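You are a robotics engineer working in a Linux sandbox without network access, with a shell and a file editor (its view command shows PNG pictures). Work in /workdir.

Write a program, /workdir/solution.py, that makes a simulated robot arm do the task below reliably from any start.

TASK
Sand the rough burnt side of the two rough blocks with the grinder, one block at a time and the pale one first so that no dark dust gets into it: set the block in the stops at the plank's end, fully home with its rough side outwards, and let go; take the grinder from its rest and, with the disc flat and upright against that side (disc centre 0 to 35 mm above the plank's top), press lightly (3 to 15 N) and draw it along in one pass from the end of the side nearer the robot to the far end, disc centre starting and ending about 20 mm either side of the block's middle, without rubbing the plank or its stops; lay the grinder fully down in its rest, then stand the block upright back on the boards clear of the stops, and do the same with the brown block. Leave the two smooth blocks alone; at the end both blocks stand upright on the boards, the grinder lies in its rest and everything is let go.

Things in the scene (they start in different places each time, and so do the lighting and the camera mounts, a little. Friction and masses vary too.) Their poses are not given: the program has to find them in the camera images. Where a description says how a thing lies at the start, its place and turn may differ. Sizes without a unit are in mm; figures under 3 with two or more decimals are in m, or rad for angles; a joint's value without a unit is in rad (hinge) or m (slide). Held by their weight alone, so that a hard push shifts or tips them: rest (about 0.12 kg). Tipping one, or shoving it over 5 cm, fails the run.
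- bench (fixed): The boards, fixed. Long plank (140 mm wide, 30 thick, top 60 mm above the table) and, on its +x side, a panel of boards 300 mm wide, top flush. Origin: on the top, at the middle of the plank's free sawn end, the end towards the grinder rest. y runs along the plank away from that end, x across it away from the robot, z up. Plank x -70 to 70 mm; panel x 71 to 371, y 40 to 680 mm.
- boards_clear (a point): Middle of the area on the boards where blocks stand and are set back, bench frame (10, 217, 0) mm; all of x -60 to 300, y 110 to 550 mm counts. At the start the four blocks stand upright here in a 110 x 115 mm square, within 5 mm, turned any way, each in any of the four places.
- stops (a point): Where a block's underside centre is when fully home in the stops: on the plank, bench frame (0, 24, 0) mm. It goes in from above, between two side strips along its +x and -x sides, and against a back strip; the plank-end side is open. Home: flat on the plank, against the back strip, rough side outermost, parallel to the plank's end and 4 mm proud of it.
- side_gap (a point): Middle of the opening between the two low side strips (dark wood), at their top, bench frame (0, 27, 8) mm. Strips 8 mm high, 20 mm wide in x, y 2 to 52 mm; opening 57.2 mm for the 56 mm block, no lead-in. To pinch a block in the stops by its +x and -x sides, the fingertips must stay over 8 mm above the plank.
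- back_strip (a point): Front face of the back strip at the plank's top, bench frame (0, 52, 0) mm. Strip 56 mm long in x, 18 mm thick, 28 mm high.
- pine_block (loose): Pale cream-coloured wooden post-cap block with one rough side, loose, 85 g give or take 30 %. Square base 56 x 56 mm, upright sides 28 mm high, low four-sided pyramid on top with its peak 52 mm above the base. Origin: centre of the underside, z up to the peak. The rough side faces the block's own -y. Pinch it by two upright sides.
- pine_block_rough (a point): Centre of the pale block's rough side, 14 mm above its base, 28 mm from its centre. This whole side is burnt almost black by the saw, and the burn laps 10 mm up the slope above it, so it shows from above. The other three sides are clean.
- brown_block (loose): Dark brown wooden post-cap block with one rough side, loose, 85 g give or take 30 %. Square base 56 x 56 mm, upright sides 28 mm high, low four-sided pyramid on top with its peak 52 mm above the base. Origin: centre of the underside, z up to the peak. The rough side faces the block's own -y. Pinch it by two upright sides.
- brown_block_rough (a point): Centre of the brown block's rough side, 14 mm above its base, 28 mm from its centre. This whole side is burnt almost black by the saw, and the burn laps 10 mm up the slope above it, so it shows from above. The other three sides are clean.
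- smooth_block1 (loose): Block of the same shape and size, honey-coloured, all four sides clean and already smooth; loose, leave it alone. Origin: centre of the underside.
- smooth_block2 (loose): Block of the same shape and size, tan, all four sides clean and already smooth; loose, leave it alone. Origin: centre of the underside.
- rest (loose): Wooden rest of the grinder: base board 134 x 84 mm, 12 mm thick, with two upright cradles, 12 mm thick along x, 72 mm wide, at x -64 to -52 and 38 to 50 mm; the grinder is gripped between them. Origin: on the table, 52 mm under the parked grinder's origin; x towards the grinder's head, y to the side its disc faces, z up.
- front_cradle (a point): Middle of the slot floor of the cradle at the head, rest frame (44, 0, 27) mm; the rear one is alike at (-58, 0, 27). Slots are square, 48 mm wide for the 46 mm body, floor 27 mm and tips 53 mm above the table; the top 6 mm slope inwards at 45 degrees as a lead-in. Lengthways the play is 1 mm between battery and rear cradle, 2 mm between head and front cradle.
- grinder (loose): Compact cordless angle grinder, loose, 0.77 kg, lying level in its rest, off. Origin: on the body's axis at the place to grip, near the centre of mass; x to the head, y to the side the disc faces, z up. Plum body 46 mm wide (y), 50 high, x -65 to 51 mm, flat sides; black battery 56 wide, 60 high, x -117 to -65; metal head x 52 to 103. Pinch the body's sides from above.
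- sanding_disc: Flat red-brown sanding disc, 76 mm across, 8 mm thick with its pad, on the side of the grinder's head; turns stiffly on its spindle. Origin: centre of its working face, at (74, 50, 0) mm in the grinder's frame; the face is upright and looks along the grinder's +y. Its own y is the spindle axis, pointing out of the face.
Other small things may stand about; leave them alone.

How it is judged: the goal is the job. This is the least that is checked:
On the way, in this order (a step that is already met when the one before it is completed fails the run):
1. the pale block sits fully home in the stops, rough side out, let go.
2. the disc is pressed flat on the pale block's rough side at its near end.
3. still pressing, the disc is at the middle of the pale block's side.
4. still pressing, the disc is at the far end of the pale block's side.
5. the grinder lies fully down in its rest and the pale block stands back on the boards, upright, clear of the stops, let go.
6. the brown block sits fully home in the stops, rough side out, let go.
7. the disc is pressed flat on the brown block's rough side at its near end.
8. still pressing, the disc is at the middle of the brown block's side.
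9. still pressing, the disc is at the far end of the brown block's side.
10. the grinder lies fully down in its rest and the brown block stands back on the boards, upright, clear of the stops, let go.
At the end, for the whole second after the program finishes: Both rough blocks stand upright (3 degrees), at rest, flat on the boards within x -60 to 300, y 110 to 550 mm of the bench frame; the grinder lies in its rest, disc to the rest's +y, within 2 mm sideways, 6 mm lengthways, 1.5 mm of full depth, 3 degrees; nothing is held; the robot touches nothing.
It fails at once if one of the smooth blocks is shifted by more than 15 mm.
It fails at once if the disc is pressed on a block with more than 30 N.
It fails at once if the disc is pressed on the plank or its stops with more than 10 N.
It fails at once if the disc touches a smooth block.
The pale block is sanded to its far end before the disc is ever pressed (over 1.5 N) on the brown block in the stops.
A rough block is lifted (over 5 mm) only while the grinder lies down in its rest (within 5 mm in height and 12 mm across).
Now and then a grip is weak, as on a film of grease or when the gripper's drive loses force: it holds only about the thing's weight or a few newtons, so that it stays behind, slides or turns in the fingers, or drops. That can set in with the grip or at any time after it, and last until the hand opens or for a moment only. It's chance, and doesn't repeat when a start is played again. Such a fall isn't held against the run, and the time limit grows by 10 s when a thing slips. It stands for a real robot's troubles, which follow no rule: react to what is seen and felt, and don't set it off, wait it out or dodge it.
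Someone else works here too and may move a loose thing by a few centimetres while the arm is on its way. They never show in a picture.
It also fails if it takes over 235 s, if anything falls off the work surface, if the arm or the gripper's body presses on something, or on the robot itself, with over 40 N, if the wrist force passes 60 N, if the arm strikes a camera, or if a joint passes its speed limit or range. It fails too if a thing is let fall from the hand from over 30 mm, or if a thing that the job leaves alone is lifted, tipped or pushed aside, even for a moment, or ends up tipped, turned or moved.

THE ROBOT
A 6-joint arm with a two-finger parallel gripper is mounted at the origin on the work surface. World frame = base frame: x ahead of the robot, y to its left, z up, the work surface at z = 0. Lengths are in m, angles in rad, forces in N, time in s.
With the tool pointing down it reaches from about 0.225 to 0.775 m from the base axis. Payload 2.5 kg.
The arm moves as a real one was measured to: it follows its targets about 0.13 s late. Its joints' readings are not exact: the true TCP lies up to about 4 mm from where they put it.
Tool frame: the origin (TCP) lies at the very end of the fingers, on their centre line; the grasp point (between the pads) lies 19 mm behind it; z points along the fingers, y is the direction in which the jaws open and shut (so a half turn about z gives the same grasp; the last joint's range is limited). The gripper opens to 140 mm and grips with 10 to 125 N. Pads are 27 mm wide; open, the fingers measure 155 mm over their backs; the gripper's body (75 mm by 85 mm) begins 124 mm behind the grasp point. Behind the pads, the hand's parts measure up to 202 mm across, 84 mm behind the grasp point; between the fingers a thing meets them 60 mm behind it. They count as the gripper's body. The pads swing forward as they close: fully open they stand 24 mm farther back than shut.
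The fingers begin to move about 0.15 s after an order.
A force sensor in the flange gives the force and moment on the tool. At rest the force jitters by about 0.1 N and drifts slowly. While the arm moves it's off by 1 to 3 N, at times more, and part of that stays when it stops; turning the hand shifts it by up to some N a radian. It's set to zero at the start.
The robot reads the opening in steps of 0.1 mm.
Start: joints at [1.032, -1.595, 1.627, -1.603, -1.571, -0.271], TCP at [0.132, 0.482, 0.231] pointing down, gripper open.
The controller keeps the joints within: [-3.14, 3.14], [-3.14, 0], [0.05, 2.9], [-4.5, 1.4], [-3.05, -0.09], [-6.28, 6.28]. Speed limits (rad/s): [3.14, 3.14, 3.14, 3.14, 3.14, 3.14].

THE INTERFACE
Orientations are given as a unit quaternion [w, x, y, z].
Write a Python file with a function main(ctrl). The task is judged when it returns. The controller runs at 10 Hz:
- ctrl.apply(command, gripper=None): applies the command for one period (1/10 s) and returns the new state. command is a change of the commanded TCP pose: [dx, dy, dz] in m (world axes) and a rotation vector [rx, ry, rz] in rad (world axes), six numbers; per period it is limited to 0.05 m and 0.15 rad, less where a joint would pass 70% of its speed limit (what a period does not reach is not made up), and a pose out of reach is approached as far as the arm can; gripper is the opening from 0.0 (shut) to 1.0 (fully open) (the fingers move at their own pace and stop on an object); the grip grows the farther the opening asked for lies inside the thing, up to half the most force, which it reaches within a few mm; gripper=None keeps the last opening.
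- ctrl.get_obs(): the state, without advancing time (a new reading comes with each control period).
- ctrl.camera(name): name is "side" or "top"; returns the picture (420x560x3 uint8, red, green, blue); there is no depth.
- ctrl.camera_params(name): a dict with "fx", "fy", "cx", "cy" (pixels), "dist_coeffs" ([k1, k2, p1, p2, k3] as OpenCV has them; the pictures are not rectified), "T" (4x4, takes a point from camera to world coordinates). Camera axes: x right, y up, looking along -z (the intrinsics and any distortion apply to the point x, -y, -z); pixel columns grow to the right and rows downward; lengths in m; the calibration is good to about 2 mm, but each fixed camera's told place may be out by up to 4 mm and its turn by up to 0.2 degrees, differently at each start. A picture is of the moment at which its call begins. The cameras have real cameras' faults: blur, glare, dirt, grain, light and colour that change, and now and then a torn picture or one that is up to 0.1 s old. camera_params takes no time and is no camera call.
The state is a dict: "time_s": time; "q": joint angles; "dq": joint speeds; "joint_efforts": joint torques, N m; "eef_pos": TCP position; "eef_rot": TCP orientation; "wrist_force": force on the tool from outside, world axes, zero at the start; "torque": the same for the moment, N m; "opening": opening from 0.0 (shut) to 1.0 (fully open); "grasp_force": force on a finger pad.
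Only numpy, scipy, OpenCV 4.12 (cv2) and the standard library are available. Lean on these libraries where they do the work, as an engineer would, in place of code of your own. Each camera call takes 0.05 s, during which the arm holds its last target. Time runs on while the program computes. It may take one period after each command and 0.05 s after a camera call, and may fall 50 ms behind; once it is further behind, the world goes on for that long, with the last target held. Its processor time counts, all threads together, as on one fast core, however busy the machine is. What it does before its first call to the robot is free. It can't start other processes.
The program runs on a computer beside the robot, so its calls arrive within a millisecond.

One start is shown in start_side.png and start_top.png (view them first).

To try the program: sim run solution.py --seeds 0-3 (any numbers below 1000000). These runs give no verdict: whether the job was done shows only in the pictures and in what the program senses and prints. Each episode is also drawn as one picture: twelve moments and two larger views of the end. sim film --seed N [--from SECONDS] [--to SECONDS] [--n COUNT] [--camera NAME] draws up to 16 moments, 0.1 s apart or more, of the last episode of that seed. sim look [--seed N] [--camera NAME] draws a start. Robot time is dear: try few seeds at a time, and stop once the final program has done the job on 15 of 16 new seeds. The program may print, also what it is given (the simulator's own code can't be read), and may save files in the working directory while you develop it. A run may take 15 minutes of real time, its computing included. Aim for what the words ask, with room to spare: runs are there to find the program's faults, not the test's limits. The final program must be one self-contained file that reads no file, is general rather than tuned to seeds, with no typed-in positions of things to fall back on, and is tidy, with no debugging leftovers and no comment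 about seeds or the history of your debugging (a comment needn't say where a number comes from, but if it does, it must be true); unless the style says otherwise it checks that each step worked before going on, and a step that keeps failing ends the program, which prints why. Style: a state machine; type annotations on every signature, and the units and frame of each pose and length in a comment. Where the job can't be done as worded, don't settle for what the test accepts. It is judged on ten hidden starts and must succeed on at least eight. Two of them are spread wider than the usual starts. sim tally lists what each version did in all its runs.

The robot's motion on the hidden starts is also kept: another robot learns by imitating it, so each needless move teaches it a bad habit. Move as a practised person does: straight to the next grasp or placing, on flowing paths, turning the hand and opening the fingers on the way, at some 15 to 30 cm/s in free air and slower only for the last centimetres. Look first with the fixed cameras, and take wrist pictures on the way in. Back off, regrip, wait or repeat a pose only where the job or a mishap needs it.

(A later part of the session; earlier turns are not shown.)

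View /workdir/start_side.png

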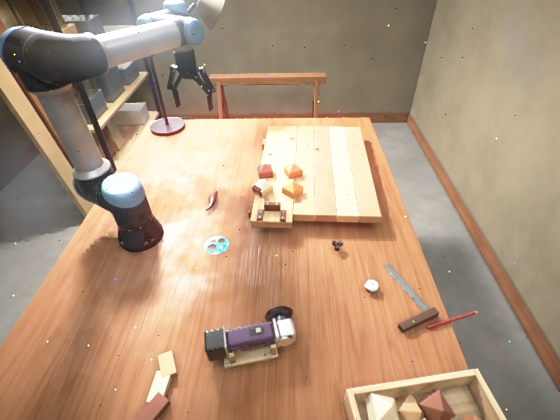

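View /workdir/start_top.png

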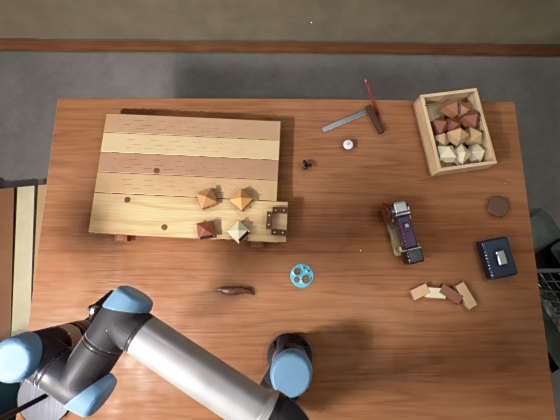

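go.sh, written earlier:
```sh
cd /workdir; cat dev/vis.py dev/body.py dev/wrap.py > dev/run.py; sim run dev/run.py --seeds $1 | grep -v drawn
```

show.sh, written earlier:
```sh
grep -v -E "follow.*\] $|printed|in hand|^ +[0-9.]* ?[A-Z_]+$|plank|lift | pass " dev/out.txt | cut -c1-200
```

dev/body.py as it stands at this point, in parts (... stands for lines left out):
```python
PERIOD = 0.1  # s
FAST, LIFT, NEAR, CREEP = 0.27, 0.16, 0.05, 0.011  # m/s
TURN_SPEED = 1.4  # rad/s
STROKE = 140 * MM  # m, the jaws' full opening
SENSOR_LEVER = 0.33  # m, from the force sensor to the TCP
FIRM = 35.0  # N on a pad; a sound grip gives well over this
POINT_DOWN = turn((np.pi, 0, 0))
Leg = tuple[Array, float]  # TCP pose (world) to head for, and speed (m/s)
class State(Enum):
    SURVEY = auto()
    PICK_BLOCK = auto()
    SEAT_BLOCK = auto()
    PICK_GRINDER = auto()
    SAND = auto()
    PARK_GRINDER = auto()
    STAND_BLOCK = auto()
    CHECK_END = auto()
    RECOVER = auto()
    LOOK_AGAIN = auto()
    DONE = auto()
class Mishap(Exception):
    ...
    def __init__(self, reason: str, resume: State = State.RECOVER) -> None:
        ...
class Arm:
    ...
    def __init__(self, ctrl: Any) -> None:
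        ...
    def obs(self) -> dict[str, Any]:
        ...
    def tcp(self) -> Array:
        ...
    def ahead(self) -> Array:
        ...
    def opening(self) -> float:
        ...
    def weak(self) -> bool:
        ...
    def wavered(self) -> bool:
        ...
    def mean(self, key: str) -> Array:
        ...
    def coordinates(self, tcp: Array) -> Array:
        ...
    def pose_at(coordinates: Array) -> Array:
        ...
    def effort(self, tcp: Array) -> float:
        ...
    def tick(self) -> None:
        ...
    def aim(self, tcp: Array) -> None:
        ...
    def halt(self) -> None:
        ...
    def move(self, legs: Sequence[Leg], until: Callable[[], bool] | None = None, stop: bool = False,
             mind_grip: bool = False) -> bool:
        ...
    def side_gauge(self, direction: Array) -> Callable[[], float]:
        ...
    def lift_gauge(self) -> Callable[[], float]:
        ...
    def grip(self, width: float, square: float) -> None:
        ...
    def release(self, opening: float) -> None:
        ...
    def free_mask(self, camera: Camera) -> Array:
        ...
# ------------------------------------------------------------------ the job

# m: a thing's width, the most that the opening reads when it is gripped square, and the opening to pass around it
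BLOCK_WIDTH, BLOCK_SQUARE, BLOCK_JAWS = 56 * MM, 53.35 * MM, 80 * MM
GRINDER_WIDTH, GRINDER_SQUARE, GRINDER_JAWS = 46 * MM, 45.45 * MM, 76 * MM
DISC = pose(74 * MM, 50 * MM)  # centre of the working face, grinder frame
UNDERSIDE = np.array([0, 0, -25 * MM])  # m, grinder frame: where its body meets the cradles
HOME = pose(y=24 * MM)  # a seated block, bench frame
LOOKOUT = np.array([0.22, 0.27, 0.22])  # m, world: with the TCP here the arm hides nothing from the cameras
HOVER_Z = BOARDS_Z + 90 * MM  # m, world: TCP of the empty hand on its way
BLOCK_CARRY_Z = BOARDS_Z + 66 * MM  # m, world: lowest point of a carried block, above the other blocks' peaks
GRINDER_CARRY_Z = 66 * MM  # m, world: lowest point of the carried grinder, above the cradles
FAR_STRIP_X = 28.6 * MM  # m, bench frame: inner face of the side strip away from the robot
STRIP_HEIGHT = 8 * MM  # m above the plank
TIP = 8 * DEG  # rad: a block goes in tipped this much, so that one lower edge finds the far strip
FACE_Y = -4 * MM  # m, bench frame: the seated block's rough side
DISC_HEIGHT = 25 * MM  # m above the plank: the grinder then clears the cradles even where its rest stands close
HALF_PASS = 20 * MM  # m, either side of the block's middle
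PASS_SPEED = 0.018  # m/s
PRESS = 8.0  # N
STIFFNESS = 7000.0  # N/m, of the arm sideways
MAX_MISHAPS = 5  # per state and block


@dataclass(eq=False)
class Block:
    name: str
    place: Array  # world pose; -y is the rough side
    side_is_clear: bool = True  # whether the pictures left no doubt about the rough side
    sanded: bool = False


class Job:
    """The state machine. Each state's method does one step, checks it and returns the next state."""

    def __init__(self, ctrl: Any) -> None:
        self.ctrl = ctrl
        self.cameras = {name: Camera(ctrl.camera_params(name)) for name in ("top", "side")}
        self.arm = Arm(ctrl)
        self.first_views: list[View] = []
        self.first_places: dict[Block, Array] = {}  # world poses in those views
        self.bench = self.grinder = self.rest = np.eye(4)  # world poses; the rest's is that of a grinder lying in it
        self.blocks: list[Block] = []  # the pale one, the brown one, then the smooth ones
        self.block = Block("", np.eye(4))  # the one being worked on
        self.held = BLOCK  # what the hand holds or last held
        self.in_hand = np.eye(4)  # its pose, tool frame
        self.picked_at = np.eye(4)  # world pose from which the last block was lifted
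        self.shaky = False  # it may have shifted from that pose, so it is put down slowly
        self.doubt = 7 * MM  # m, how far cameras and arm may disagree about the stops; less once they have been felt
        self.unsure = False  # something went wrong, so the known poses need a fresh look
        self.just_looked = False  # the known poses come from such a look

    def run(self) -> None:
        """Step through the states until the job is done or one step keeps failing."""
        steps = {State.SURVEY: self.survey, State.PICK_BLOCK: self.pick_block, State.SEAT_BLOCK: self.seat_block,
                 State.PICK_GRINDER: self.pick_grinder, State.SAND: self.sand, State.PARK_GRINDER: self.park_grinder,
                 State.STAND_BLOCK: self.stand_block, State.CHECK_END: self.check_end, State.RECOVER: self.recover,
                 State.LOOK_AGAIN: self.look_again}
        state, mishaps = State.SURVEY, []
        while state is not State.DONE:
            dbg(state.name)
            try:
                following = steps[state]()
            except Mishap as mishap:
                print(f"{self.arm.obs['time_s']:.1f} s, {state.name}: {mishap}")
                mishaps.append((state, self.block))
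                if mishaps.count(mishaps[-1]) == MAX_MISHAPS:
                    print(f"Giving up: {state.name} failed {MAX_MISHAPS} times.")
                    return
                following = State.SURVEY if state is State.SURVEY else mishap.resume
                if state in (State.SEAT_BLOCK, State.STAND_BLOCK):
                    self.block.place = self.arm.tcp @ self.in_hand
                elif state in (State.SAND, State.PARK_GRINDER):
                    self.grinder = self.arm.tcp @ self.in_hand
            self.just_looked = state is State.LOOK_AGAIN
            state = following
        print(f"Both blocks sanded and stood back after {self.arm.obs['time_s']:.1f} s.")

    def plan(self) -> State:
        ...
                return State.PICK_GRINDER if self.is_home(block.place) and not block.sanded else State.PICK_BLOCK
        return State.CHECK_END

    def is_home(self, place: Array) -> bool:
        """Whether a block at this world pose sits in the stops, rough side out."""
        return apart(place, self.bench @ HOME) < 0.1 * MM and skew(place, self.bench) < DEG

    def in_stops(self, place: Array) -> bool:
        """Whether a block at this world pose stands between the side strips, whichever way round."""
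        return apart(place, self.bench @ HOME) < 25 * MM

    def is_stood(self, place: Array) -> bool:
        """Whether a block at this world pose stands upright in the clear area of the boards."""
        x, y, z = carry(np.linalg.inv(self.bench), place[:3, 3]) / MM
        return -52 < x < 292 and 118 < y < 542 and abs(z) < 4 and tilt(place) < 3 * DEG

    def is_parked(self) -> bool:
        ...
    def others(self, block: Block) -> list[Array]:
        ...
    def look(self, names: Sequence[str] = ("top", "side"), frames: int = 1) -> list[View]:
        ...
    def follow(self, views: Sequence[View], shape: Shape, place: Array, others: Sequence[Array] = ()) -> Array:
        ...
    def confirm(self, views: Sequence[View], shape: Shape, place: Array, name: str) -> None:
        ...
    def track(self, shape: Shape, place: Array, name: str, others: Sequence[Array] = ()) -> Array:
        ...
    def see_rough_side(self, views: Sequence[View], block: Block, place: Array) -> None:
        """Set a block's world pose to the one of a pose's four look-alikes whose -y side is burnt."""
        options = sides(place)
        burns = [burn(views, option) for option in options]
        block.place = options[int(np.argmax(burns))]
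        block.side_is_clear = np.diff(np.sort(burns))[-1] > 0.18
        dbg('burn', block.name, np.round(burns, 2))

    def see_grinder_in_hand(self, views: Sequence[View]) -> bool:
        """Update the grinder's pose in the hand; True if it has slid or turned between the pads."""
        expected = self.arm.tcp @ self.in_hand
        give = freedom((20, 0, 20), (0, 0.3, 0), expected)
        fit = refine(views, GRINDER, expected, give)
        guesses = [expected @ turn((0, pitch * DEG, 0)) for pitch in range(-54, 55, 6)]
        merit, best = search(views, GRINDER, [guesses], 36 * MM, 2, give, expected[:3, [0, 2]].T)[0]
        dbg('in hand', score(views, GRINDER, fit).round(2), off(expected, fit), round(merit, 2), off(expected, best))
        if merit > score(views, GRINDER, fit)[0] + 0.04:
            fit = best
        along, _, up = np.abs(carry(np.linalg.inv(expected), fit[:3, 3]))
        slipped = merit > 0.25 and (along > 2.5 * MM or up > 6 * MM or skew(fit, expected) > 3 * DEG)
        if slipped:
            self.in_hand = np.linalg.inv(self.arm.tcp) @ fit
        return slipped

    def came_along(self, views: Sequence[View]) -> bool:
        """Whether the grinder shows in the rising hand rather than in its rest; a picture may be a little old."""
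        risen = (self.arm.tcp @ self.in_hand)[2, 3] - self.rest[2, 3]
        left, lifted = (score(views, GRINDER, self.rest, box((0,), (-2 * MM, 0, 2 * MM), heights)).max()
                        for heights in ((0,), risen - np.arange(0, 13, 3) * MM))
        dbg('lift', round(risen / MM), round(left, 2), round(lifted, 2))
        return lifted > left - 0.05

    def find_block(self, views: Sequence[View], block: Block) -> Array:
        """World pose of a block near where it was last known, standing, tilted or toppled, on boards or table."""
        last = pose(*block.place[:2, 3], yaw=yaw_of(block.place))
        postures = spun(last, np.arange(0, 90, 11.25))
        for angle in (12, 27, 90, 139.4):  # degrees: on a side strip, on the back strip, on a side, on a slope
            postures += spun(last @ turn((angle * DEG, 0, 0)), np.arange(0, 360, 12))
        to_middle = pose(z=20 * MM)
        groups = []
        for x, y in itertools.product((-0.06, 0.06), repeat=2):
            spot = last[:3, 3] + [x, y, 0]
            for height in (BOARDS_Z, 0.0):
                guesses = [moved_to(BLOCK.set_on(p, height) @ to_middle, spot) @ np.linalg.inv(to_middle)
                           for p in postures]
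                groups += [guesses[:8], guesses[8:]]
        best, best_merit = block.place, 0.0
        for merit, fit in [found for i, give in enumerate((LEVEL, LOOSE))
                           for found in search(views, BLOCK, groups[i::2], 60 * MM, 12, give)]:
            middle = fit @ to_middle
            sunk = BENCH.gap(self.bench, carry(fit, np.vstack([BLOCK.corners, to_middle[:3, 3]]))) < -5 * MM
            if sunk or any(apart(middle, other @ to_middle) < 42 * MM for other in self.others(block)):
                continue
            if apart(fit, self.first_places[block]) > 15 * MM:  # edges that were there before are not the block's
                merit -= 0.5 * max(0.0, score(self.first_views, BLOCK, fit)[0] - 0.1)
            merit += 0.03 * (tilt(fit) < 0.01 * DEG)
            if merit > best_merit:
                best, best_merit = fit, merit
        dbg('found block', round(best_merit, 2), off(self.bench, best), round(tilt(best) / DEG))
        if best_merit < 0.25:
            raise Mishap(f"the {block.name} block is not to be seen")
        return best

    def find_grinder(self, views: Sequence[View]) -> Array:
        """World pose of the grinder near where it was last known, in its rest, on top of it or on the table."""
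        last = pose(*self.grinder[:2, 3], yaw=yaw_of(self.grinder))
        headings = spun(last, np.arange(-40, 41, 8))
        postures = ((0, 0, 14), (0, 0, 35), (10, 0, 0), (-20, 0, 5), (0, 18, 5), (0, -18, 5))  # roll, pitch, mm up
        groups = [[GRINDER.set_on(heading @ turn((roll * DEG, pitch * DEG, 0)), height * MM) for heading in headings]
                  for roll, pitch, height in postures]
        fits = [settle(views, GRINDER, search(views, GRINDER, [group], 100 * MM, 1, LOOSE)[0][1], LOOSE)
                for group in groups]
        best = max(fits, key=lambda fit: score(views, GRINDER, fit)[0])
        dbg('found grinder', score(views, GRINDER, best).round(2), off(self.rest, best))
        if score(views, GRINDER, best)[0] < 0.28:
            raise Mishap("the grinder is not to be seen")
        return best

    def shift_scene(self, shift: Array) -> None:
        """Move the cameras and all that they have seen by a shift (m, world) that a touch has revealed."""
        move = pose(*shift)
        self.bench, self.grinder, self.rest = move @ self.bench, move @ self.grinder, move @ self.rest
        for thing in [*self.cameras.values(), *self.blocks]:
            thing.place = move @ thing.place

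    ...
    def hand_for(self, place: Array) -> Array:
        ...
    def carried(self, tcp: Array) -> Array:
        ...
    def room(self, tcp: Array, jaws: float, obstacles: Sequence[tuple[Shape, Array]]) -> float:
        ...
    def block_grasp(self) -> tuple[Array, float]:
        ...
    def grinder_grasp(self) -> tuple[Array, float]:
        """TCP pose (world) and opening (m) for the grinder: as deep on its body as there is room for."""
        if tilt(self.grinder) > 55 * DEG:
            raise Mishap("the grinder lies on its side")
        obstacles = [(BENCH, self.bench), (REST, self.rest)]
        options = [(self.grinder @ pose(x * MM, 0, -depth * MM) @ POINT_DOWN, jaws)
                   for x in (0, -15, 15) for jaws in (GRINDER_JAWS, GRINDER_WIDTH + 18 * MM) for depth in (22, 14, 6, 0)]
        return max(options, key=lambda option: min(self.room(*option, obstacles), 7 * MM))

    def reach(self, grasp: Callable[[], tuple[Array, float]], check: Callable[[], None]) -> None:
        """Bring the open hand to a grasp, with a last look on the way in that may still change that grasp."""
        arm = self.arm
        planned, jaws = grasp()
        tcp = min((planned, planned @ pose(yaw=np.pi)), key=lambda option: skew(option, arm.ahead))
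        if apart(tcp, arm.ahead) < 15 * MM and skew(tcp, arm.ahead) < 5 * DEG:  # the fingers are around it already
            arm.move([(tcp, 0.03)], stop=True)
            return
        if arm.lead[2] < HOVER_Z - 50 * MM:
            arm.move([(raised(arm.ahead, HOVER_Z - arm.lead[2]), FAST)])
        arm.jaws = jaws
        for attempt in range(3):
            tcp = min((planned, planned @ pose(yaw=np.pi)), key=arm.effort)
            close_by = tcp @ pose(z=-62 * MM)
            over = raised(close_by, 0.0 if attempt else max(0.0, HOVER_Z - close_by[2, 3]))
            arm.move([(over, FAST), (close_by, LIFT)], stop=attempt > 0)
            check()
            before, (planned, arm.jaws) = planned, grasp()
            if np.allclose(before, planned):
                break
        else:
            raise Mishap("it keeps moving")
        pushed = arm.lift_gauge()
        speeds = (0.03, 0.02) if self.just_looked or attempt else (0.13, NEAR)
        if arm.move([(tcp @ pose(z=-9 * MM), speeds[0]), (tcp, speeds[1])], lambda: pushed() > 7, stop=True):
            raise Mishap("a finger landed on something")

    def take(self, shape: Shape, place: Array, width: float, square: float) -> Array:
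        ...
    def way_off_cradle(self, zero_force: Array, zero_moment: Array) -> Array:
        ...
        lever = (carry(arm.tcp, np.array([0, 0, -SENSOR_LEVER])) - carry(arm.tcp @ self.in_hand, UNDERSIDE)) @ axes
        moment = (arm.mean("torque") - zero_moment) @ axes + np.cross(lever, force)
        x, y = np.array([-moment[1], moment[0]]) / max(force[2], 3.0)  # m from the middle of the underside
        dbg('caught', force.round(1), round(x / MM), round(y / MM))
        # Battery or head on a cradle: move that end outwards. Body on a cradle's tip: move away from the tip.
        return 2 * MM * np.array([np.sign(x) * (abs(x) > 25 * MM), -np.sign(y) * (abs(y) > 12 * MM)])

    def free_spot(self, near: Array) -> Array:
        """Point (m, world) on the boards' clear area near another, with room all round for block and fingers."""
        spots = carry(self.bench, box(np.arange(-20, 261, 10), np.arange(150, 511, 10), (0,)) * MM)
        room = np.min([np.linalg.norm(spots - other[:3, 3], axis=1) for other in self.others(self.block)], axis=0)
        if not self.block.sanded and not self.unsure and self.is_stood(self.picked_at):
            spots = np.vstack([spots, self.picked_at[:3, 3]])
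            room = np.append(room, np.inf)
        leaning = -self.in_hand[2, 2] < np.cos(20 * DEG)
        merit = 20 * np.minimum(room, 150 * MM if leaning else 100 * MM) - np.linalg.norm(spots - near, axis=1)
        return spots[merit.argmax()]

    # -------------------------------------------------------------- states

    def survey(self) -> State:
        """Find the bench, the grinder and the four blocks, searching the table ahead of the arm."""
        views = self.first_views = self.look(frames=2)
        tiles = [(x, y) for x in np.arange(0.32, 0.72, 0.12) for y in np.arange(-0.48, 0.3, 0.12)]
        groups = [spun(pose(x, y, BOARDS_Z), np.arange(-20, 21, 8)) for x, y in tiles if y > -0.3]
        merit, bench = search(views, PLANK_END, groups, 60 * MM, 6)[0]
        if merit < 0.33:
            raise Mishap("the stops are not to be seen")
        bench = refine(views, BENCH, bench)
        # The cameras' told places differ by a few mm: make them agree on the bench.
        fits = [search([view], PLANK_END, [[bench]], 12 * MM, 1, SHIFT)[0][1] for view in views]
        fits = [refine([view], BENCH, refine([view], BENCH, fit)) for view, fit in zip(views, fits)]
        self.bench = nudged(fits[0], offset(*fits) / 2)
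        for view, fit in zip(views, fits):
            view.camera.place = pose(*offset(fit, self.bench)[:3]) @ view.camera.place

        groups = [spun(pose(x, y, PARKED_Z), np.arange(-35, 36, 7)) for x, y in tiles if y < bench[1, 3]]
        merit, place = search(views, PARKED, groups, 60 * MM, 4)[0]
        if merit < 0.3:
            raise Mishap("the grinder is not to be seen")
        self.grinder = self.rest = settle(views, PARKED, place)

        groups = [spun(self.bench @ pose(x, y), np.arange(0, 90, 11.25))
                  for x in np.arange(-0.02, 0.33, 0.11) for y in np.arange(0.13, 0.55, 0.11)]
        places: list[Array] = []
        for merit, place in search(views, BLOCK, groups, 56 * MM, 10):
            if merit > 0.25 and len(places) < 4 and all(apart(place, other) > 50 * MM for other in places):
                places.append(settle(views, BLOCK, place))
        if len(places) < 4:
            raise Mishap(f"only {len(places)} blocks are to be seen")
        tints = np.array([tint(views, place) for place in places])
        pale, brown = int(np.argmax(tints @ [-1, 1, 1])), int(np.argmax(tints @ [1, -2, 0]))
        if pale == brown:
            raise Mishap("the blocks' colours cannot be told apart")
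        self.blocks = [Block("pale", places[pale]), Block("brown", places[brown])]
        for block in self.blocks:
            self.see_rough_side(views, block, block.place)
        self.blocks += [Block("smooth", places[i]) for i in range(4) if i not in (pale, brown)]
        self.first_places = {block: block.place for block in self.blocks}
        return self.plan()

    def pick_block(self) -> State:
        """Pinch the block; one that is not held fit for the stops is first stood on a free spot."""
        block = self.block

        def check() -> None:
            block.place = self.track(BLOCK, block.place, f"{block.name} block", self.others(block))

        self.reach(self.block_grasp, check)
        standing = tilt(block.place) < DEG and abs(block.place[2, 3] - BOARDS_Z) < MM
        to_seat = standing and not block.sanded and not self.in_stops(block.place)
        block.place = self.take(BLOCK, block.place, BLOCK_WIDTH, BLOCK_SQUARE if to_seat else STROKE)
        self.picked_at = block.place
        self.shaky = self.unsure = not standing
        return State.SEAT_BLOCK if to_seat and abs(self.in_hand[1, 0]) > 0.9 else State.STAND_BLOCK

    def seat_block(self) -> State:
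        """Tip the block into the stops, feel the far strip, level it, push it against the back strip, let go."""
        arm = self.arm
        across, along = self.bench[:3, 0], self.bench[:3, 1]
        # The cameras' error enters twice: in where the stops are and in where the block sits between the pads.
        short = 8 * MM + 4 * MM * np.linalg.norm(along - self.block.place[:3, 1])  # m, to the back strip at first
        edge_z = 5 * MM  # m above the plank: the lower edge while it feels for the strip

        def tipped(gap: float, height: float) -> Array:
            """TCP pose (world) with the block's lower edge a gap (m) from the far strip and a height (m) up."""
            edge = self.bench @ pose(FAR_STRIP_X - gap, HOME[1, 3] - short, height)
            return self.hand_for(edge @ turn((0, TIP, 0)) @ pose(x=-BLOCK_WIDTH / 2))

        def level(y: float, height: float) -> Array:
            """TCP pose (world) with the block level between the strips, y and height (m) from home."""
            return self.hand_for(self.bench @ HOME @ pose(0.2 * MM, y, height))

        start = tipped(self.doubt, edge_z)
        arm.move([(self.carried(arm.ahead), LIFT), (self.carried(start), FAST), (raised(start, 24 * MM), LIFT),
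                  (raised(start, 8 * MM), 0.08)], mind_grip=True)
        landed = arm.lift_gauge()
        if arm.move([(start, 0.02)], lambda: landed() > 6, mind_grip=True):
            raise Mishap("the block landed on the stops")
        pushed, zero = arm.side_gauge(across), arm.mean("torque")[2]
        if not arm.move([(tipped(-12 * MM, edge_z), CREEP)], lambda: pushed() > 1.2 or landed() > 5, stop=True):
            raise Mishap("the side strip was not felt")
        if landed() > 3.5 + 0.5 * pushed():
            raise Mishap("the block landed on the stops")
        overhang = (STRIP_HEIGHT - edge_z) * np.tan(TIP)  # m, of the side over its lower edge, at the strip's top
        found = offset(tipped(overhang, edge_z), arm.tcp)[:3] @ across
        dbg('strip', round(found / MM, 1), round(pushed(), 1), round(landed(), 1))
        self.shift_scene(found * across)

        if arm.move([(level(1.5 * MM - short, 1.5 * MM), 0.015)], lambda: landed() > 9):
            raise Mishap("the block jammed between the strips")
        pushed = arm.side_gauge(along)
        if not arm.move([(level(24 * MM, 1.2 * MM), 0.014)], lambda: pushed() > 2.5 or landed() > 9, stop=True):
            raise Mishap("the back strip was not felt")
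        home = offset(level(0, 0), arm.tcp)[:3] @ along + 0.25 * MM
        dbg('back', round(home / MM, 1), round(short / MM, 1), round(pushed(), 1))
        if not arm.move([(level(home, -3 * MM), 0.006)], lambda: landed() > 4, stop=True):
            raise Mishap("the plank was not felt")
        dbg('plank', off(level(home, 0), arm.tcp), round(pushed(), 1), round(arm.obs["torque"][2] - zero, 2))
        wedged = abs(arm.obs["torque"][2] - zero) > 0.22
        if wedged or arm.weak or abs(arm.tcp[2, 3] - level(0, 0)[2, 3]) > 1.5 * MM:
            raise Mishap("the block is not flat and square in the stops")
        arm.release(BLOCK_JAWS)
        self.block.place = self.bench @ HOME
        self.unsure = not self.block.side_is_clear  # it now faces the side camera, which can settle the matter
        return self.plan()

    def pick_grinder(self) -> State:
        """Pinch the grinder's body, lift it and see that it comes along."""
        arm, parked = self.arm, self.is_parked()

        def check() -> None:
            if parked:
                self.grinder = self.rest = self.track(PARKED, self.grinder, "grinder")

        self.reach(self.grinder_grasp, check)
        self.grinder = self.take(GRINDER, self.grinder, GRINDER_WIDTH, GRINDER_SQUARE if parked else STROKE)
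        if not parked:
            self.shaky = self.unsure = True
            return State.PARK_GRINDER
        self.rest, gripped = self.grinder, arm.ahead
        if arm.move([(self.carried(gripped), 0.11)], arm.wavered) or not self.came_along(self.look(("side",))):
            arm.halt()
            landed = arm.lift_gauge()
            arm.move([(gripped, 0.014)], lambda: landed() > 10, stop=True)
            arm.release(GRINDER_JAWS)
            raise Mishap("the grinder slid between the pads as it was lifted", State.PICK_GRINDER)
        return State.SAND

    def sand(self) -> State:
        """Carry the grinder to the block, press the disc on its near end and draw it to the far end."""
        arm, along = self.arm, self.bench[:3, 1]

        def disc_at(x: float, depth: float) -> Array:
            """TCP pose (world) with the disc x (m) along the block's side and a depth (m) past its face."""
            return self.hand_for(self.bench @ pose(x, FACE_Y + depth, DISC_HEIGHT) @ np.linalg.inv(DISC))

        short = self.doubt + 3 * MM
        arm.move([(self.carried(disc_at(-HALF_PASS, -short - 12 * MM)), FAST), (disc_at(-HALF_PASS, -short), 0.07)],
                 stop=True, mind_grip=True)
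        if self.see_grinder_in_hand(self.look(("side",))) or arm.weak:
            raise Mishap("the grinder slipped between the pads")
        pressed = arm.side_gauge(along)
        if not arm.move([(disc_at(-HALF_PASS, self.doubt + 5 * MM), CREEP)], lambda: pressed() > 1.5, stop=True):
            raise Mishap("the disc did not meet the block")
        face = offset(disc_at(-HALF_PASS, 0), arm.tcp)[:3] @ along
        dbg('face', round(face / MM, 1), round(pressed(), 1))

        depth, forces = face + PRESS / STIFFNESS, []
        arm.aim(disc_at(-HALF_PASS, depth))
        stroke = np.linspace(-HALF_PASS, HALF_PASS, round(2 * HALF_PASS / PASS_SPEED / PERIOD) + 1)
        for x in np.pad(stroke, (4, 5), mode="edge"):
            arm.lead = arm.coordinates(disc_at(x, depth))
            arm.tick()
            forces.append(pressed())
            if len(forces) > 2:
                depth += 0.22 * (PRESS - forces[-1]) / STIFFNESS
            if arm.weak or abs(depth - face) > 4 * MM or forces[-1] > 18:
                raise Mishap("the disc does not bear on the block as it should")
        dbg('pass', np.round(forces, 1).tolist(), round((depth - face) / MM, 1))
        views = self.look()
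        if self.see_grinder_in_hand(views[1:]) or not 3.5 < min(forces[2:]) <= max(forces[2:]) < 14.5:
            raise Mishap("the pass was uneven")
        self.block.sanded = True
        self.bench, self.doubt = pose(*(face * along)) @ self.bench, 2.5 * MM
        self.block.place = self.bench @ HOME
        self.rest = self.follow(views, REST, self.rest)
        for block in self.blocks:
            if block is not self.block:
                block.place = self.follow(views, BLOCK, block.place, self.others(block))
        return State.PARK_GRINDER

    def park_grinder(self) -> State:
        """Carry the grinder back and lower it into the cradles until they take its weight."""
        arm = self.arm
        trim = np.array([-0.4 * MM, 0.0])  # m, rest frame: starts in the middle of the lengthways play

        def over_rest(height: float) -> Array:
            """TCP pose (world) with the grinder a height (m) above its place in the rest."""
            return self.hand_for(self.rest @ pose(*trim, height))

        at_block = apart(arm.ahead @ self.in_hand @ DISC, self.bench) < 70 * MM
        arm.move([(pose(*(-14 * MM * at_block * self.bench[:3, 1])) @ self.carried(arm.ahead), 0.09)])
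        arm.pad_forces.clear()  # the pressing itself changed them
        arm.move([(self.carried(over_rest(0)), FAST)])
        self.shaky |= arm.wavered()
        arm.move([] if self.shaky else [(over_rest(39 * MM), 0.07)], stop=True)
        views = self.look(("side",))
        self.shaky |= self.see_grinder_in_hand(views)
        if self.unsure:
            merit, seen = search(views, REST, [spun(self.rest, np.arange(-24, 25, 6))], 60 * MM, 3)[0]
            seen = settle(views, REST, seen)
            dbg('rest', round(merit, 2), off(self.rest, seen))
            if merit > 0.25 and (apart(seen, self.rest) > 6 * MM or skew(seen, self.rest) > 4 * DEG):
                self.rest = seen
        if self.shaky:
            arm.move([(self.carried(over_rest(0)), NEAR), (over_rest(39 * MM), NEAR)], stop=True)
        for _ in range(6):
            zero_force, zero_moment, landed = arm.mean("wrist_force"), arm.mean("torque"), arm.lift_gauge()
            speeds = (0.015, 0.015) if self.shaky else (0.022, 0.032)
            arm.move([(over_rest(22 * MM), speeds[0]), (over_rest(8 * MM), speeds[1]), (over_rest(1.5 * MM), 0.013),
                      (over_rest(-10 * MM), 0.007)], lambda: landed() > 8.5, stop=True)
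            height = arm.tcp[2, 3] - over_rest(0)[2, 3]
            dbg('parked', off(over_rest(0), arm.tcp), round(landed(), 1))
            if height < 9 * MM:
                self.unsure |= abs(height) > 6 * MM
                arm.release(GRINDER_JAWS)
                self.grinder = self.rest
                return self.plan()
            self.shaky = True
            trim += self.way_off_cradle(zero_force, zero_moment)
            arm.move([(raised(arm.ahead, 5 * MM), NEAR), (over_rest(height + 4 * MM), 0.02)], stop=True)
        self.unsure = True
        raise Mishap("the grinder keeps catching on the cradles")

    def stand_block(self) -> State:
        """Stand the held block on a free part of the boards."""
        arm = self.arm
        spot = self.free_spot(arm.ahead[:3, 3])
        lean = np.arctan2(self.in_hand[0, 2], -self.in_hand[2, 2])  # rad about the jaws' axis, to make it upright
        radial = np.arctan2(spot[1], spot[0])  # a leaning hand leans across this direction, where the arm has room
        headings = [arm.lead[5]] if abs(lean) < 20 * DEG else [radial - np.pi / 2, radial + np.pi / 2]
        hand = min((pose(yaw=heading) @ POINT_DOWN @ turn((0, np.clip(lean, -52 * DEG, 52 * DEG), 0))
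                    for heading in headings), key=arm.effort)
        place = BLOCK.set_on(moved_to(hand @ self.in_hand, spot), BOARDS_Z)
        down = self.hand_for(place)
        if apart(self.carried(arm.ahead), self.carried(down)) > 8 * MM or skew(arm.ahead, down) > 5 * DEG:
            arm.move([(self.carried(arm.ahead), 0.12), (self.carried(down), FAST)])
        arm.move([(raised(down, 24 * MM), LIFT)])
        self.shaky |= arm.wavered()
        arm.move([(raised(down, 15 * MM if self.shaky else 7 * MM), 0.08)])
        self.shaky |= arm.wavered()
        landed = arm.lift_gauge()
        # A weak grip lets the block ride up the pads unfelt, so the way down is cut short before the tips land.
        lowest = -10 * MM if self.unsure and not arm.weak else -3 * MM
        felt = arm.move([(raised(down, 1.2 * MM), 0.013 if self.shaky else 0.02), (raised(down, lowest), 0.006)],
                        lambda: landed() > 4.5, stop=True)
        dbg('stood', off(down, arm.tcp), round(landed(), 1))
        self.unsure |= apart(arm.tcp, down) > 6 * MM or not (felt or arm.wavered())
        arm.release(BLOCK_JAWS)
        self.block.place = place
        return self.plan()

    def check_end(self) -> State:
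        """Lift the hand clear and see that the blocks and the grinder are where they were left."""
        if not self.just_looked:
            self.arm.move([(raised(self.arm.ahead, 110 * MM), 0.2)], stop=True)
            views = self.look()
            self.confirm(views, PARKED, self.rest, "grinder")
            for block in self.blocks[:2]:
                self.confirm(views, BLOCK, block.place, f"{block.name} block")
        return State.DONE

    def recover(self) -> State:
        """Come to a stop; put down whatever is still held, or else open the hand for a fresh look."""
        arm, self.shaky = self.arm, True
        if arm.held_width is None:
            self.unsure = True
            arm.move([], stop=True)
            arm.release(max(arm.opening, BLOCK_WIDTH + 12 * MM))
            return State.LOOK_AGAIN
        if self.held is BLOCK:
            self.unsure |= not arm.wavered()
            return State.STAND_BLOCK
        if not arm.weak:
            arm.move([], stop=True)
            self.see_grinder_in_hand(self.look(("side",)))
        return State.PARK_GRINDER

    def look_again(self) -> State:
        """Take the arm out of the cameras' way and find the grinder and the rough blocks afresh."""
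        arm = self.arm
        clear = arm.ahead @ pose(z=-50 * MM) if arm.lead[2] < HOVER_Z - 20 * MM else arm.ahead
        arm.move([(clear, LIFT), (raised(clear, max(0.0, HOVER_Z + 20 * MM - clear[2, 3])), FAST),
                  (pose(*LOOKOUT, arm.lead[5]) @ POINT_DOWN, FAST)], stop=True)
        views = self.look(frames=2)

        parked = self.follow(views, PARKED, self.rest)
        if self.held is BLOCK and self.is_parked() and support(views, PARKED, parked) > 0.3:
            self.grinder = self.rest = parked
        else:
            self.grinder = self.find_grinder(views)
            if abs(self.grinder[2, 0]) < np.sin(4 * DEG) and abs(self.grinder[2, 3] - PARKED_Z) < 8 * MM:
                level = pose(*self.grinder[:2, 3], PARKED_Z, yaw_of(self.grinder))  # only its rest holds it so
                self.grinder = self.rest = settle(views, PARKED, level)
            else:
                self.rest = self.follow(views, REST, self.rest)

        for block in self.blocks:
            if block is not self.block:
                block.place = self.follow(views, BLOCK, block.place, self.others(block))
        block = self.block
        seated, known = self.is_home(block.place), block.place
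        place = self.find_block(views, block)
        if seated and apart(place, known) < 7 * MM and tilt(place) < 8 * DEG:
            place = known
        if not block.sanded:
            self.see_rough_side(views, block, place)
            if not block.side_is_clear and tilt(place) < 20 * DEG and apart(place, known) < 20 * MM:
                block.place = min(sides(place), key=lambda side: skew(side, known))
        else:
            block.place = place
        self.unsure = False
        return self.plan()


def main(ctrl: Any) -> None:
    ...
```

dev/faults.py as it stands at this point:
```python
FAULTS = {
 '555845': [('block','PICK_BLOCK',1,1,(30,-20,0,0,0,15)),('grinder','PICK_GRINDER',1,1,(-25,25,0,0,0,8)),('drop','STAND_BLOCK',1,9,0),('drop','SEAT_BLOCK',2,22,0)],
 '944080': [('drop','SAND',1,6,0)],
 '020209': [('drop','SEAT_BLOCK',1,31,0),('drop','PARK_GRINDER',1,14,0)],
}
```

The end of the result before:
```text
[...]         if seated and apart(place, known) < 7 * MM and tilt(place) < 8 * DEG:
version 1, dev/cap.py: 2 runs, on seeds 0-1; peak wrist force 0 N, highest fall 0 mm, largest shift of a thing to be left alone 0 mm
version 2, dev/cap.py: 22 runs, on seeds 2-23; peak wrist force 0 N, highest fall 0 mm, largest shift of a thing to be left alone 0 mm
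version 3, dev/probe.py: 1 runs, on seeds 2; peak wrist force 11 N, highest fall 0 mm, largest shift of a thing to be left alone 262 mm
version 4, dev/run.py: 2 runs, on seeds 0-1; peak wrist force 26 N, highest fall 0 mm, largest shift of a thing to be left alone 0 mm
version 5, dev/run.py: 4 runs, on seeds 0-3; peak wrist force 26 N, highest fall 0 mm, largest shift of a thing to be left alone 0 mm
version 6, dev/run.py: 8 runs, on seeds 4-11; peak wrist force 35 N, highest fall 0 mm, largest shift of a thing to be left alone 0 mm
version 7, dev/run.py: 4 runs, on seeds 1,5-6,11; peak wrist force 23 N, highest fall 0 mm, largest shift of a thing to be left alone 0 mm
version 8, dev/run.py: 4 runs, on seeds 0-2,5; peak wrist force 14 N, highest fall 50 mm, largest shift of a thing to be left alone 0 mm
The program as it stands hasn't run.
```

```bash
cd /workdir; python3 - <<'E'
s=open('dev/body.py').read()
def rep(a,b):
    global s
    assert s.count(a)==1,(s.count(a),a)
    s=s.replace(a,b)
def between(a,b,new):
    global s
    i=s.index(a); j=s.index(b,i); s=s[:i]+new+s[j:]

between('    def see_grinder_in_hand(','    def came_along','''    def see_grinder_in_hand(self, views: Sequence[View]) -> None:
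        """Update the grinder's pose in the hand if it has plainly slid or turned between the pads."""
        expected = self.arm.tcp @ self.in_hand
        give = freedom((20, 0, 20), (0, 0.3, 0), expected)
        fit = refine(views, GRINDER, expected, give)
        guesses = [expected @ turn((0, pitch * DEG, 0)) for pitch in range(-54, 55, 6)]
        merit, best = search(views, GRINDER, [guesses], 36 * MM, 2, give, expected[:3, [0, 2]].T)[0]
        dbg('in hand', self.shaky, score(views, GRINDER, fit).round(2), off(expected, fit), round(merit, 2), off(expected, best))
        if merit > score(views, GRINDER, fit)[0] + 0.04:
            fit = refine(views, GRINDER, best, give)
        along, _, up = np.abs(carry(np.linalg.inv(expected), fit[:3, 3]))
        change = max(along / (3.5 * MM), up / (8 * MM), skew(fit, expected) / (4 * DEG))  # 1: beyond camera error
        if merit > 0.25 and change > (0.6 if self.shaky else 1.0):
            dbg('in-hand pose changed', off(expected, fit))
            self.in_hand, self.shaky = np.linalg.inv(self.arm.tcp) @ fit, True

''')
between('    def find_block(','    def find_grinder','''    def block_merit(self, block: Block, merit: float, fit: Array) -> float:
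        """A fit's score (world pose), less where a block could not lie so or where its edges were there before."""
        middle = fit @ BLOCK_MIDDLE
        nearest = min(apart(middle, other @ BLOCK_MIDDLE) for other in self.others(block))
        sunk = BENCH.gap(self.bench, carry(fit, np.vstack([BLOCK.corners, BLOCK_MIDDLE[:3, 3]]))) < -5 * MM
        level = tilt(fit) < 0.01 * DEG
        propped = nearest < 75 * MM or apart(fit, self.bench @ HOME) < 75 * MM or fit[2, 3] < BOARDS_Z - 15 * MM
        if sunk or nearest < 42 * MM or not (level or propped or tilt(fit) > 60 * DEG):
            return 0.0
        if apart(fit, block.first_place) > 15 * MM:
            merit -= 0.5 * max(0.0, score(self.first_views, BLOCK, fit)[0] - 0.1)
        return merit + 0.04 * level

    def find_block(self, views: Sequence[View], block: Block) -> Array:
        """World pose of a block around where it was last known: standing, tilted or toppled, on boards or table."""
        last = pose(*block.place[:2, 3], yaw=yaw_of(block.place))
        standing = spun(last, np.arange(0, 90, 11.25))
        # Degrees of tilt: on a side strip, on the back strip, lying on a side, lying on a slope.
        fallen = [p for angle in (12, 27, 90, 139.4) for p in spun(last @ turn((angle * DEG, 0, 0)), np.arange(0, 360, 12))]
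        for ticks, enough in (((-0.06, 0.06), 0.36), ((-0.18, -0.06, 0.06, 0.18), 0.26)):  # near first, then wider
            fits = []
            for postures, give in ((standing, LEVEL), (fallen, LOOSE)):
                groups = [[moved_to(BLOCK.set_on(posture, height) @ BLOCK_MIDDLE, last[:2, 3] + shift)
                           @ np.linalg.inv(BLOCK_MIDDLE) for posture in postures]
                          for shift in itertools.product(ticks, ticks) for height in (BOARDS_Z, 0.0)]
                fits += [(self.block_merit(block, *found), found[1], give)
                         for found in search(views, BLOCK, groups, 60 * MM, 6 * len(ticks), give)]
            merit, fit, give = max(fits, key=lambda item: item[0])
            dbg('found block', round(merit, 2), off(self.bench, fit), round(tilt(fit) / DEG))
            if merit > enough:
                return settle(views, BLOCK, fit, give)
        raise Mishap(f"the {block.name} block is not to be seen")

''')
rep("HOME = pose(","BLOCK_MIDDLE = pose(z=20 * MM)  # block frame\nHOME = pose(")
rep("        self.first_places: dict[Block, Array] = {}  # world poses in those views\n","")
rep("        self.first_places = {block: block.place for block in self.blocks}\n","")
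rep('''    place: Array  # world pose; -y is the rough side
''','''    place: Array  # world pose; -y is the rough side
    first_place: Array  # world pose at the start
''')
rep('Block("", np.eye(4))','Block("", np.eye(4), np.eye(4))')
between('        self.blocks = [Block("pale"','        return self.plan()','''        order = [pale, brown] + [i for i in range(4) if i not in (pale, brown)]
        self.blocks = [Block(name, places[i], places[i]) for name, i in zip(("pale", "brown", "smooth", "smooth"), order)]
        for block in self.blocks[:2]:
            self.see_rough_side(views, block, block.place)
''')
rep("obstacles = [(BENCH, self.bench), (REST, self.rest)]","obstacles = [(BENCH, self.bench), (REST, self.rest)] + [(BLOCK, block.place) for block in self.blocks]")
rep("check: Callable[[], None]) -> None:","check: Callable[[], None], gently: bool) -> None:")
rep("speeds = (0.03, 0.02) if self.just_looked or attempt else (0.13, NEAR)","speeds = (0.03, 0.02) if gently else (0.07 if attempt else 0.13, NEAR)")
between("        self.reach(self.block_grasp, check)","    def seat_block",'''        standing = tilt(block.place) < DEG and abs(block.place[2, 3] - BOARDS_Z) < MM
        self.reach(self.block_grasp, check, gently=not standing)
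        to_seat = standing and not block.sanded
        can_turn = apart(block.place, self.bench @ HOME) > 25 * MM  # between the strips the pads cannot square it
        block.place = self.take(BLOCK, block.place, BLOCK_WIDTH, BLOCK_SQUARE if to_seat and can_turn else STROKE)
        self.picked_at = block.place
        self.shaky = self.unsure = not standing
        if not to_seat or abs(self.in_hand[1, 0]) < 0.9:
            return State.STAND_BLOCK
        if self.arm.move([(self.carried(self.arm.ahead), LIFT)], self.arm.wavered):
            raise Mishap("the block slid between the pads as it was lifted")
        return State.SEAT_BLOCK

''')
between("    def in_stops(","    def is_stood","")
rep('''        arm.move([(self.carried(arm.ahead), LIFT), (self.carried(start), FAST), (raised(start, 24 * MM), LIFT),
                  (raised(start, 8 * MM), 0.08)], mind_grip=True)''','''        arm.move([(self.carried(start), FAST), (raised(start, 24 * MM), LIFT), (raised(start, 8 * MM), 0.08)],
                 mind_grip=True)''')
rep("if state in (State.SEAT_BLOCK, State.STAND_BLOCK):","if state in (State.SEAT_BLOCK, State.STAND_BLOCK):  # note where the thing was when it went wrong")
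rep("self.reach(self.grinder_grasp, check)","self.reach(self.grinder_grasp, check, gently=not parked)")
rep('''        if self.see_grinder_in_hand(self.look(("side",))) or arm.weak:
            raise Mishap("the grinder slipped between the pads")
''','''        self.see_grinder_in_hand(self.look(("side",)))
        if self.shaky:
            arm.move([(disc_at(-HALF_PASS, -short), NEAR)], stop=True)
''')
rep('''        views = self.look()
        if self.see_grinder_in_hand(views[1:]) or not 3.5 < min(forces[2:]) <= max(forces[2:]) < 14.5:
''','''        views, disc = self.look(), self.in_hand @ DISC
        self.see_grinder_in_hand(views[1:])
        if apart(disc, self.in_hand @ DISC) > 9 * MM or not 3.5 < min(forces[2:]) <= max(forces[2:]) < 14.5:
''')
rep("        self.shaky |= self.see_grinder_in_hand(views)\n","        self.see_grinder_in_hand(views)\n")
between("        if apart(self.carried(arm.ahead), self.carried(down))","        landed = arm.lift_gauge()",'''        if apart(self.carried(arm.ahead), self.carried(down)) > 8 * MM or skew(arm.ahead, down) > 5 * DEG:
            arm.move([(self.carried(arm.ahead), 0.12), (self.carried(down), FAST)])
        for normal, shaky, speed in ((24 * MM, 24 * MM, LIFT), (7 * MM, 15 * MM, 0.08)):  # heights (m) on the way down
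            height = shaky if self.shaky else normal
            if arm.lead[2] > down[2, 3] + height:
                arm.move([(raised(down, height), speed)])
            self.shaky |= arm.wavered()
''')
between("    def free_spot(","    # -------------------------------------------------------------- states",'''    def free_spot(self, near: Array) -> Array:
        """Point (m, world) on the boards' clear area near another, with room all round for block and fingers."""
        if not (self.block.sanded or self.unsure) and abs(self.in_hand[1, 0]) > 0.9 and self.is_stood(self.picked_at):
            if np.linalg.norm(self.picked_at[:2, 3] - near[:2]) < 50 * MM:
                return self.picked_at[:3, 3]
        leaning = -self.in_hand[2, 2] < np.cos(20 * DEG)  # the hand needs more room, and the block may roll upright
        border = 30 * leaning
        spots = carry(self.bench, box(np.arange(border - 20, 261 - border, 10),
                                      np.arange(150 + border, 511 - border, 10), (0,)) * MM)
        paths = np.linspace(near[:2], spots[:, :2], 12)
        gaps = np.min([np.linalg.norm(paths - other[:2, 3], axis=2) for other in self.others(self.block)], axis=0)
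        over_others = gaps[2:].min(axis=0) < 60 * MM
        merit = 20 * np.minimum(gaps[-1], 150 * MM if leaning else 100 * MM) - 80 * MM * over_others
        return spots[np.argmax(merit - np.linalg.norm(spots - near, axis=1))]

''')
between("        if self.held is BLOCK:\n            self.unsure |=","    def look_again",'''        self.unsure |= not arm.wavered()  # a slip explains the mishap; anything else needs a look
        if self.held is BLOCK:
            return State.STAND_BLOCK
        if not arm.weak:
            arm.move([], stop=True)
            self.see_grinder_in_hand(self.look(("side",)))
        return State.PARK_GRINDER

''')
between("        parked = self.follow(views, PARKED, self.rest)","def main(",'''        self.see_grinder_again(views)
        for block in self.blocks:
            if block is not self.block:
                block.place = self.follow(views, BLOCK, block.place, self.others(block))
        for block in self.blocks[:2]:
            if block is self.block or support(views, BLOCK, block.place) < 0.2:
                self.see_block_again(views, block)
        self.unsure = False
        return self.plan()


''')
rep("    def shift_scene(",'''    def see_grinder_again(self, views: Sequence[View]) -> None:
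        """Update the world poses of the grinder and its rest after a mishap."""
        parked = self.follow(views, PARKED, self.rest)
        if self.held is BLOCK and self.is_parked() and support(views, PARKED, parked) > 0.3:
            self.grinder = self.rest = parked
            return
        fit = self.find_grinder(views)
        parked = settle(views, PARKED, pose(*fit[:2, 3], PARKED_Z, yaw_of(fit)))
        as_parked = abs(fit[2, 0]) < np.sin(4 * DEG) and abs(fit[2, 3] - PARKED_Z) < 8 * MM  # only the rest holds it so
        if as_parked or score(views, GRINDER, parked)[0] > score(views, GRINDER, fit)[0] - 0.02:
            self.grinder = self.rest = parked
        else:
            self.grinder, self.rest = fit, self.follow(views, REST, self.rest)

    def see_block_again(self, views: Sequence[View], block: Block) -> None:
        """Update a rough block's world pose after a mishap."""
        known, place = block.place, self.find_block(views, block)
        stayed = apart(place, known) < 20 * MM and tilt(place) < 20 * DEG
        if stayed and self.is_home(known) and apart(place, known) < 7 * MM:
            place = known  # it was felt home, which is more exact
        block.place = min(sides(place), key=lambda side: skew(side, known))
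        if not block.sanded:
            most_alike = block.place
            self.see_rough_side(views, block, place)
            if stayed and not block.side_is_clear:
                block.place = most_alike

    def shift_scene(''')
open('dev/body.py','w').write(s)
E
cat > dev/faults.py <<'E'
FAULTS = {
 '346453': [('loosen','SAND',1,45,1),('rest','PARK_GRINDER',2,3,(4,-4,0,0,0,1.5))],
 '117191': [('drop','SEAT_BLOCK',1,7,0),('drop','SAND',2,40,0)],
 '782508': [('drop','PARK_GRINDER',1,5,0),('drop','STAND_BLOCK',1,7,0)],
 '148459': [('loosen','PICK_GRINDER',1,41,4),('rest','SAND',1,20,(25,-20,0,0,0,8)),('drop','SEAT_BLOCK',2,13,0)],
}
E
sh dev/go.sh 3,4,7,8 > dev/out.txt; sh dev/show.sh; grep -c "in hand True" dev/out.txt
```

```text
seed 3: ran (86.73 s, 1.03 s of it while the program computed)
  peaks (forces smoothed over 0.04 s; joint_speed as a share of its limit): {'wrist_N': 24.3, 'joint_speed': 0.55}
     burn pale [-0.02  0.32 -0.    0.04]
     burn brown [0.05 0.01 0.03 0.82]
      8.4 strip 2.6 7.0 2.4
      11.2 back 9.9 15.7 10.7
      19.1 face 4.5 4.4
      20.3 >>> INJECT loosen 1
    20.5 s, SAND: the disc does not bear on the block as it should
      22.0 in-hand pose changed [0.9, -0.0, -11.2, 0.0, 0.1, 0.0]
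      25.6 parked [0.1, -0.1, -5.3, 0.0, 0.0, -0.0] 24.1
      32.1 face 5.8 3.1
      35.7 >>> INJECT rest (4, -4, 0, 0, 0, 1.5)
      38.0 parked [-0.1, -0.2, -29.8, 0.0, -0.0, -0.0] 10.9
      38.8 caught [0.7 2.4 9.6] -59 0
      42.0 parked [-0.1, -0.1, -0.1, 0.0, -0.0, -0.0] 14.8
      48.4 stood [0.0, -0.1, -0.2, 0.0, 0.0, -0.0] 9.4
    52.1 s, PICK_BLOCK: the block slid between the pads as it was lifted
      53.2 stood [0.1, 0.1, 2.7, -0.0, 0.0, 0.0] 0.1
      57.5 strip -0.0 4.4 1.1
      59.2 back 0.0 12.9 3.4
      66.7 face -0.1 6.2
      71.8 in-hand pose changed [-3.9, -0.0, 0.6, 0.0, 1.8, 0.0]
      73.7 parked [0.9, -0.2, -30.2, 0.0, -0.0, 0.0] 15.7
      74.5 caught [ 1.2  2.8 12.5] -78 -7
      77.7 parked [-0.1, -0.3, -1.4, 0.0, -0.0, -0.0] 10.2
      84.1 stood [-0.0, -0.1, -0.1, 0.0, -0.0, -0.0] 8.8
    Both blocks sanded and stood back after 85.3 s.
    log 346453
seed 4: ran (115.6 s, 4.9 s of it while the program computed)
  peaks (forces smoothed over 0.04 s; joint_speed as a share of its limit): {'wrist_N': 11.37, 'joint_speed': 0.47}
     burn pale [ 0.06  0.01 -0.02  1.01]
     burn brown [0.79 0.   0.02 0.04]
      5.6 >>> INJECT drop 0
    5.8 s, SEAT_BLOCK: it slipped between the pads
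    6.2 s, STAND_BLOCK: it slid out of the fingers
      9.0 found block 0.53 [-20.8, 133.5, 27.6, 92.5, 0.2, 1.3] 92
      9.0 burn pale [ 0.   -0.04 -0.04 -0.01]
      18.5 stood [-1.2, 0.3, -0.8, -0.1, -0.0, 0.0] 7.5
      21.9 found block 0.6 [195.4, 198.9, 0.0, 0.0, 0.0, 16.3] 0
      21.9 burn pale [ 1.18  0.01 -0.01  0.02]
      30.4 strip 5.8 6.6 -0.1
      31.6 back -2.1 9.1 6.6
      40.2 face 3.2 5.3
      47.8 parked [-0.0, -0.1, -0.0, 0.0, -0.0, -0.0] 12.6
      54.4 stood [-0.0, -0.2, -0.4, 0.0, 0.0, 0.0] 7.4
      59.5 strip 0.7 6.9 2.4
      60.5 back -5.1 9.8 3.1
      68.2 face -0.0 4.9
      69.5 >>> INJECT drop 0
    69.7 s, SAND: the disc does not bear on the block as it should
    70.1 s, PARK_GRINDER: it slid out of the fingers
      73.3 found grinder [0.49] [-49.9, 290.6, -20.7, 9.1, 1.1, 7.3]
      73.3 found block 0.43 [1.3, 20.4, 0.0, 0.0, 0.0, 0.4] 0
      73.3 burn brown [0.45 0.07 0.2  0.09]
      82.1 rest 0.3 [0.7, -0.5, -0.0, -0.0, 0.0, -0.8]
      86.0 parked [0.1, 0.0, 0.5, -0.0, 0.0, 0.0] 12.6
      89.9 found grinder [0.49] [-0.2, -0.5, -3.5, -1.6, -2.7, 0.3]
      89.9 found block 0.48 [1.4, 20.5, 0.0, 0.0, 0.0, 0.3] 0
      89.9 burn brown [0.46 0.07 0.2  0.11]
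      98.9 face 0.1 3.4
      106.5 parked [-0.0, -0.1, -0.0, 0.0, -0.0, 0.0] 13.1
      113.0 stood [-0.0, -0.1, -0.2, 0.0, 0.0, 0.0] 7.0
    Both blocks sanded and stood back after 114.2 s.
    log 117191
seed 7: ran (99.39 s, 7.14 s of it while the program computed)
  peaks (forces smoothed over 0.04 s; joint_speed as a share of its limit): {'wrist_N': 15.79, 'joint_speed': 0.61}
     burn pale [ 1.58  0.02 -0.   -0.01]
     burn brown [ 0.08  0.31  0.03 -0.01]
      7.6 strip 4.7 6.1 1.9
      9.1 back 0.7 10.9 3.8
      17.3 face 3.3 4.1
      21.1 >>> INJECT drop 0
    21.7 s, PARK_GRINDER: it slid out of the fingers
      25.0 found grinder [0.52] [22.0, 212.8, -18.5, 8.3, 2.4, -5.1]
      25.0 found block 0.42 [1.6, 21.0, 0.0, 0.0, 0.0, -1.2] 0
      33.4 rest 0.58 [-1.2, -0.8, 0.0, -0.0, 0.0, 0.2]
      37.4 parked [0.1, 0.2, 1.1, -0.0, 0.0, -0.0] 14.6
      40.9 found grinder [0.57] [-0.8, -0.5, -0.0, -1.1, -0.5, 0.5]
      40.9 found block 0.42 [1.7, 20.8, 0.0, 0.0, 0.0, -1.2] 0
      45.4 >>> INJECT drop 0
    46.0 s, STAND_BLOCK: it slid out of the fingers
      48.2 found block 0.32 [0.9, 23.9, 0.0, 0.0, 0.0, 0.8] 0
      48.2 found block 0.56 [13.1, -153.8, -26.9, -13.3, 166.4, 66.8] 136
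      63.0 stood [-7.7, -0.1, 6.0, 0.0, -0.0, 0.0] 0.2
      66.1 found block 0.6 [231.0, 253.4, 0.0, 0.0, 0.0, 112.6] 0
      73.4 strip 0.0 3.1 0.8
      75.3 back 0.3 14.6 10.0
      82.9 face -0.0 4.1
      90.4 parked [0.1, 0.0, 0.0, -0.0, 0.0, 0.0] 14.0
      96.8 stood [0.0, -0.1, -0.0, 0.0, -0.0, 0.0] 8.3
    Both blocks sanded and stood back after 98.0 s.
    log 782508
seed 8: ran (70.88 s, 1.82 s of it while the program computed)
  peaks (forces smoothed over 0.04 s; joint_speed as a share of its limit): {'wrist_N': 17.03, 'joint_speed': 0.56}
     burn pale [ 0.02  0.01 -0.    1.24]
     burn brown [0.05 0.02 0.04 1.04]
      8.4 strip 3.7 6.7 2.0
      10.4 back 4.0 13.8 10.2
      17.3 >>> INJECT rest (25, -20, 0, 0, 0, 8)
      18.6 face 5.7 3.7
      21.8 follow 0.07 0.52 1.0 [-23.1, 21.0, -0.0, 0.0, -0.0, -8.1] MOVED
      26.1 parked [-0.1, -0.1, -0.0, 0.0, -0.0, -0.0] 15.5
      32.5 stood [-0.0, -0.2, -0.3, 0.0, -0.0, -0.0] 8.0
      37.3 >>> INJECT drop 0
    37.5 s, SEAT_BLOCK: it slipped between the pads
    37.9 s, STAND_BLOCK: it slid out of the fingers
      40.5 found block 0.43 [1.0, 16.5, 0.0, 0.0, 0.0, -0.4] 0
      40.5 burn brown [1.15 0.06 0.05 0.05]
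      46.4 strip -0.2 5.7 1.0
      47.3 back -6.1 8.0 6.2
      54.7 face 0.1 4.5
      62.1 parked [-0.0, -0.1, 0.1, 0.0, -0.0, -0.0] 12.7
      68.3 stood [0.0, -0.1, -0.0, 0.0, -0.0, -0.0] 8.4
    Both blocks sanded and stood back after 69.5 s.
    log 148459
4 run
3
```

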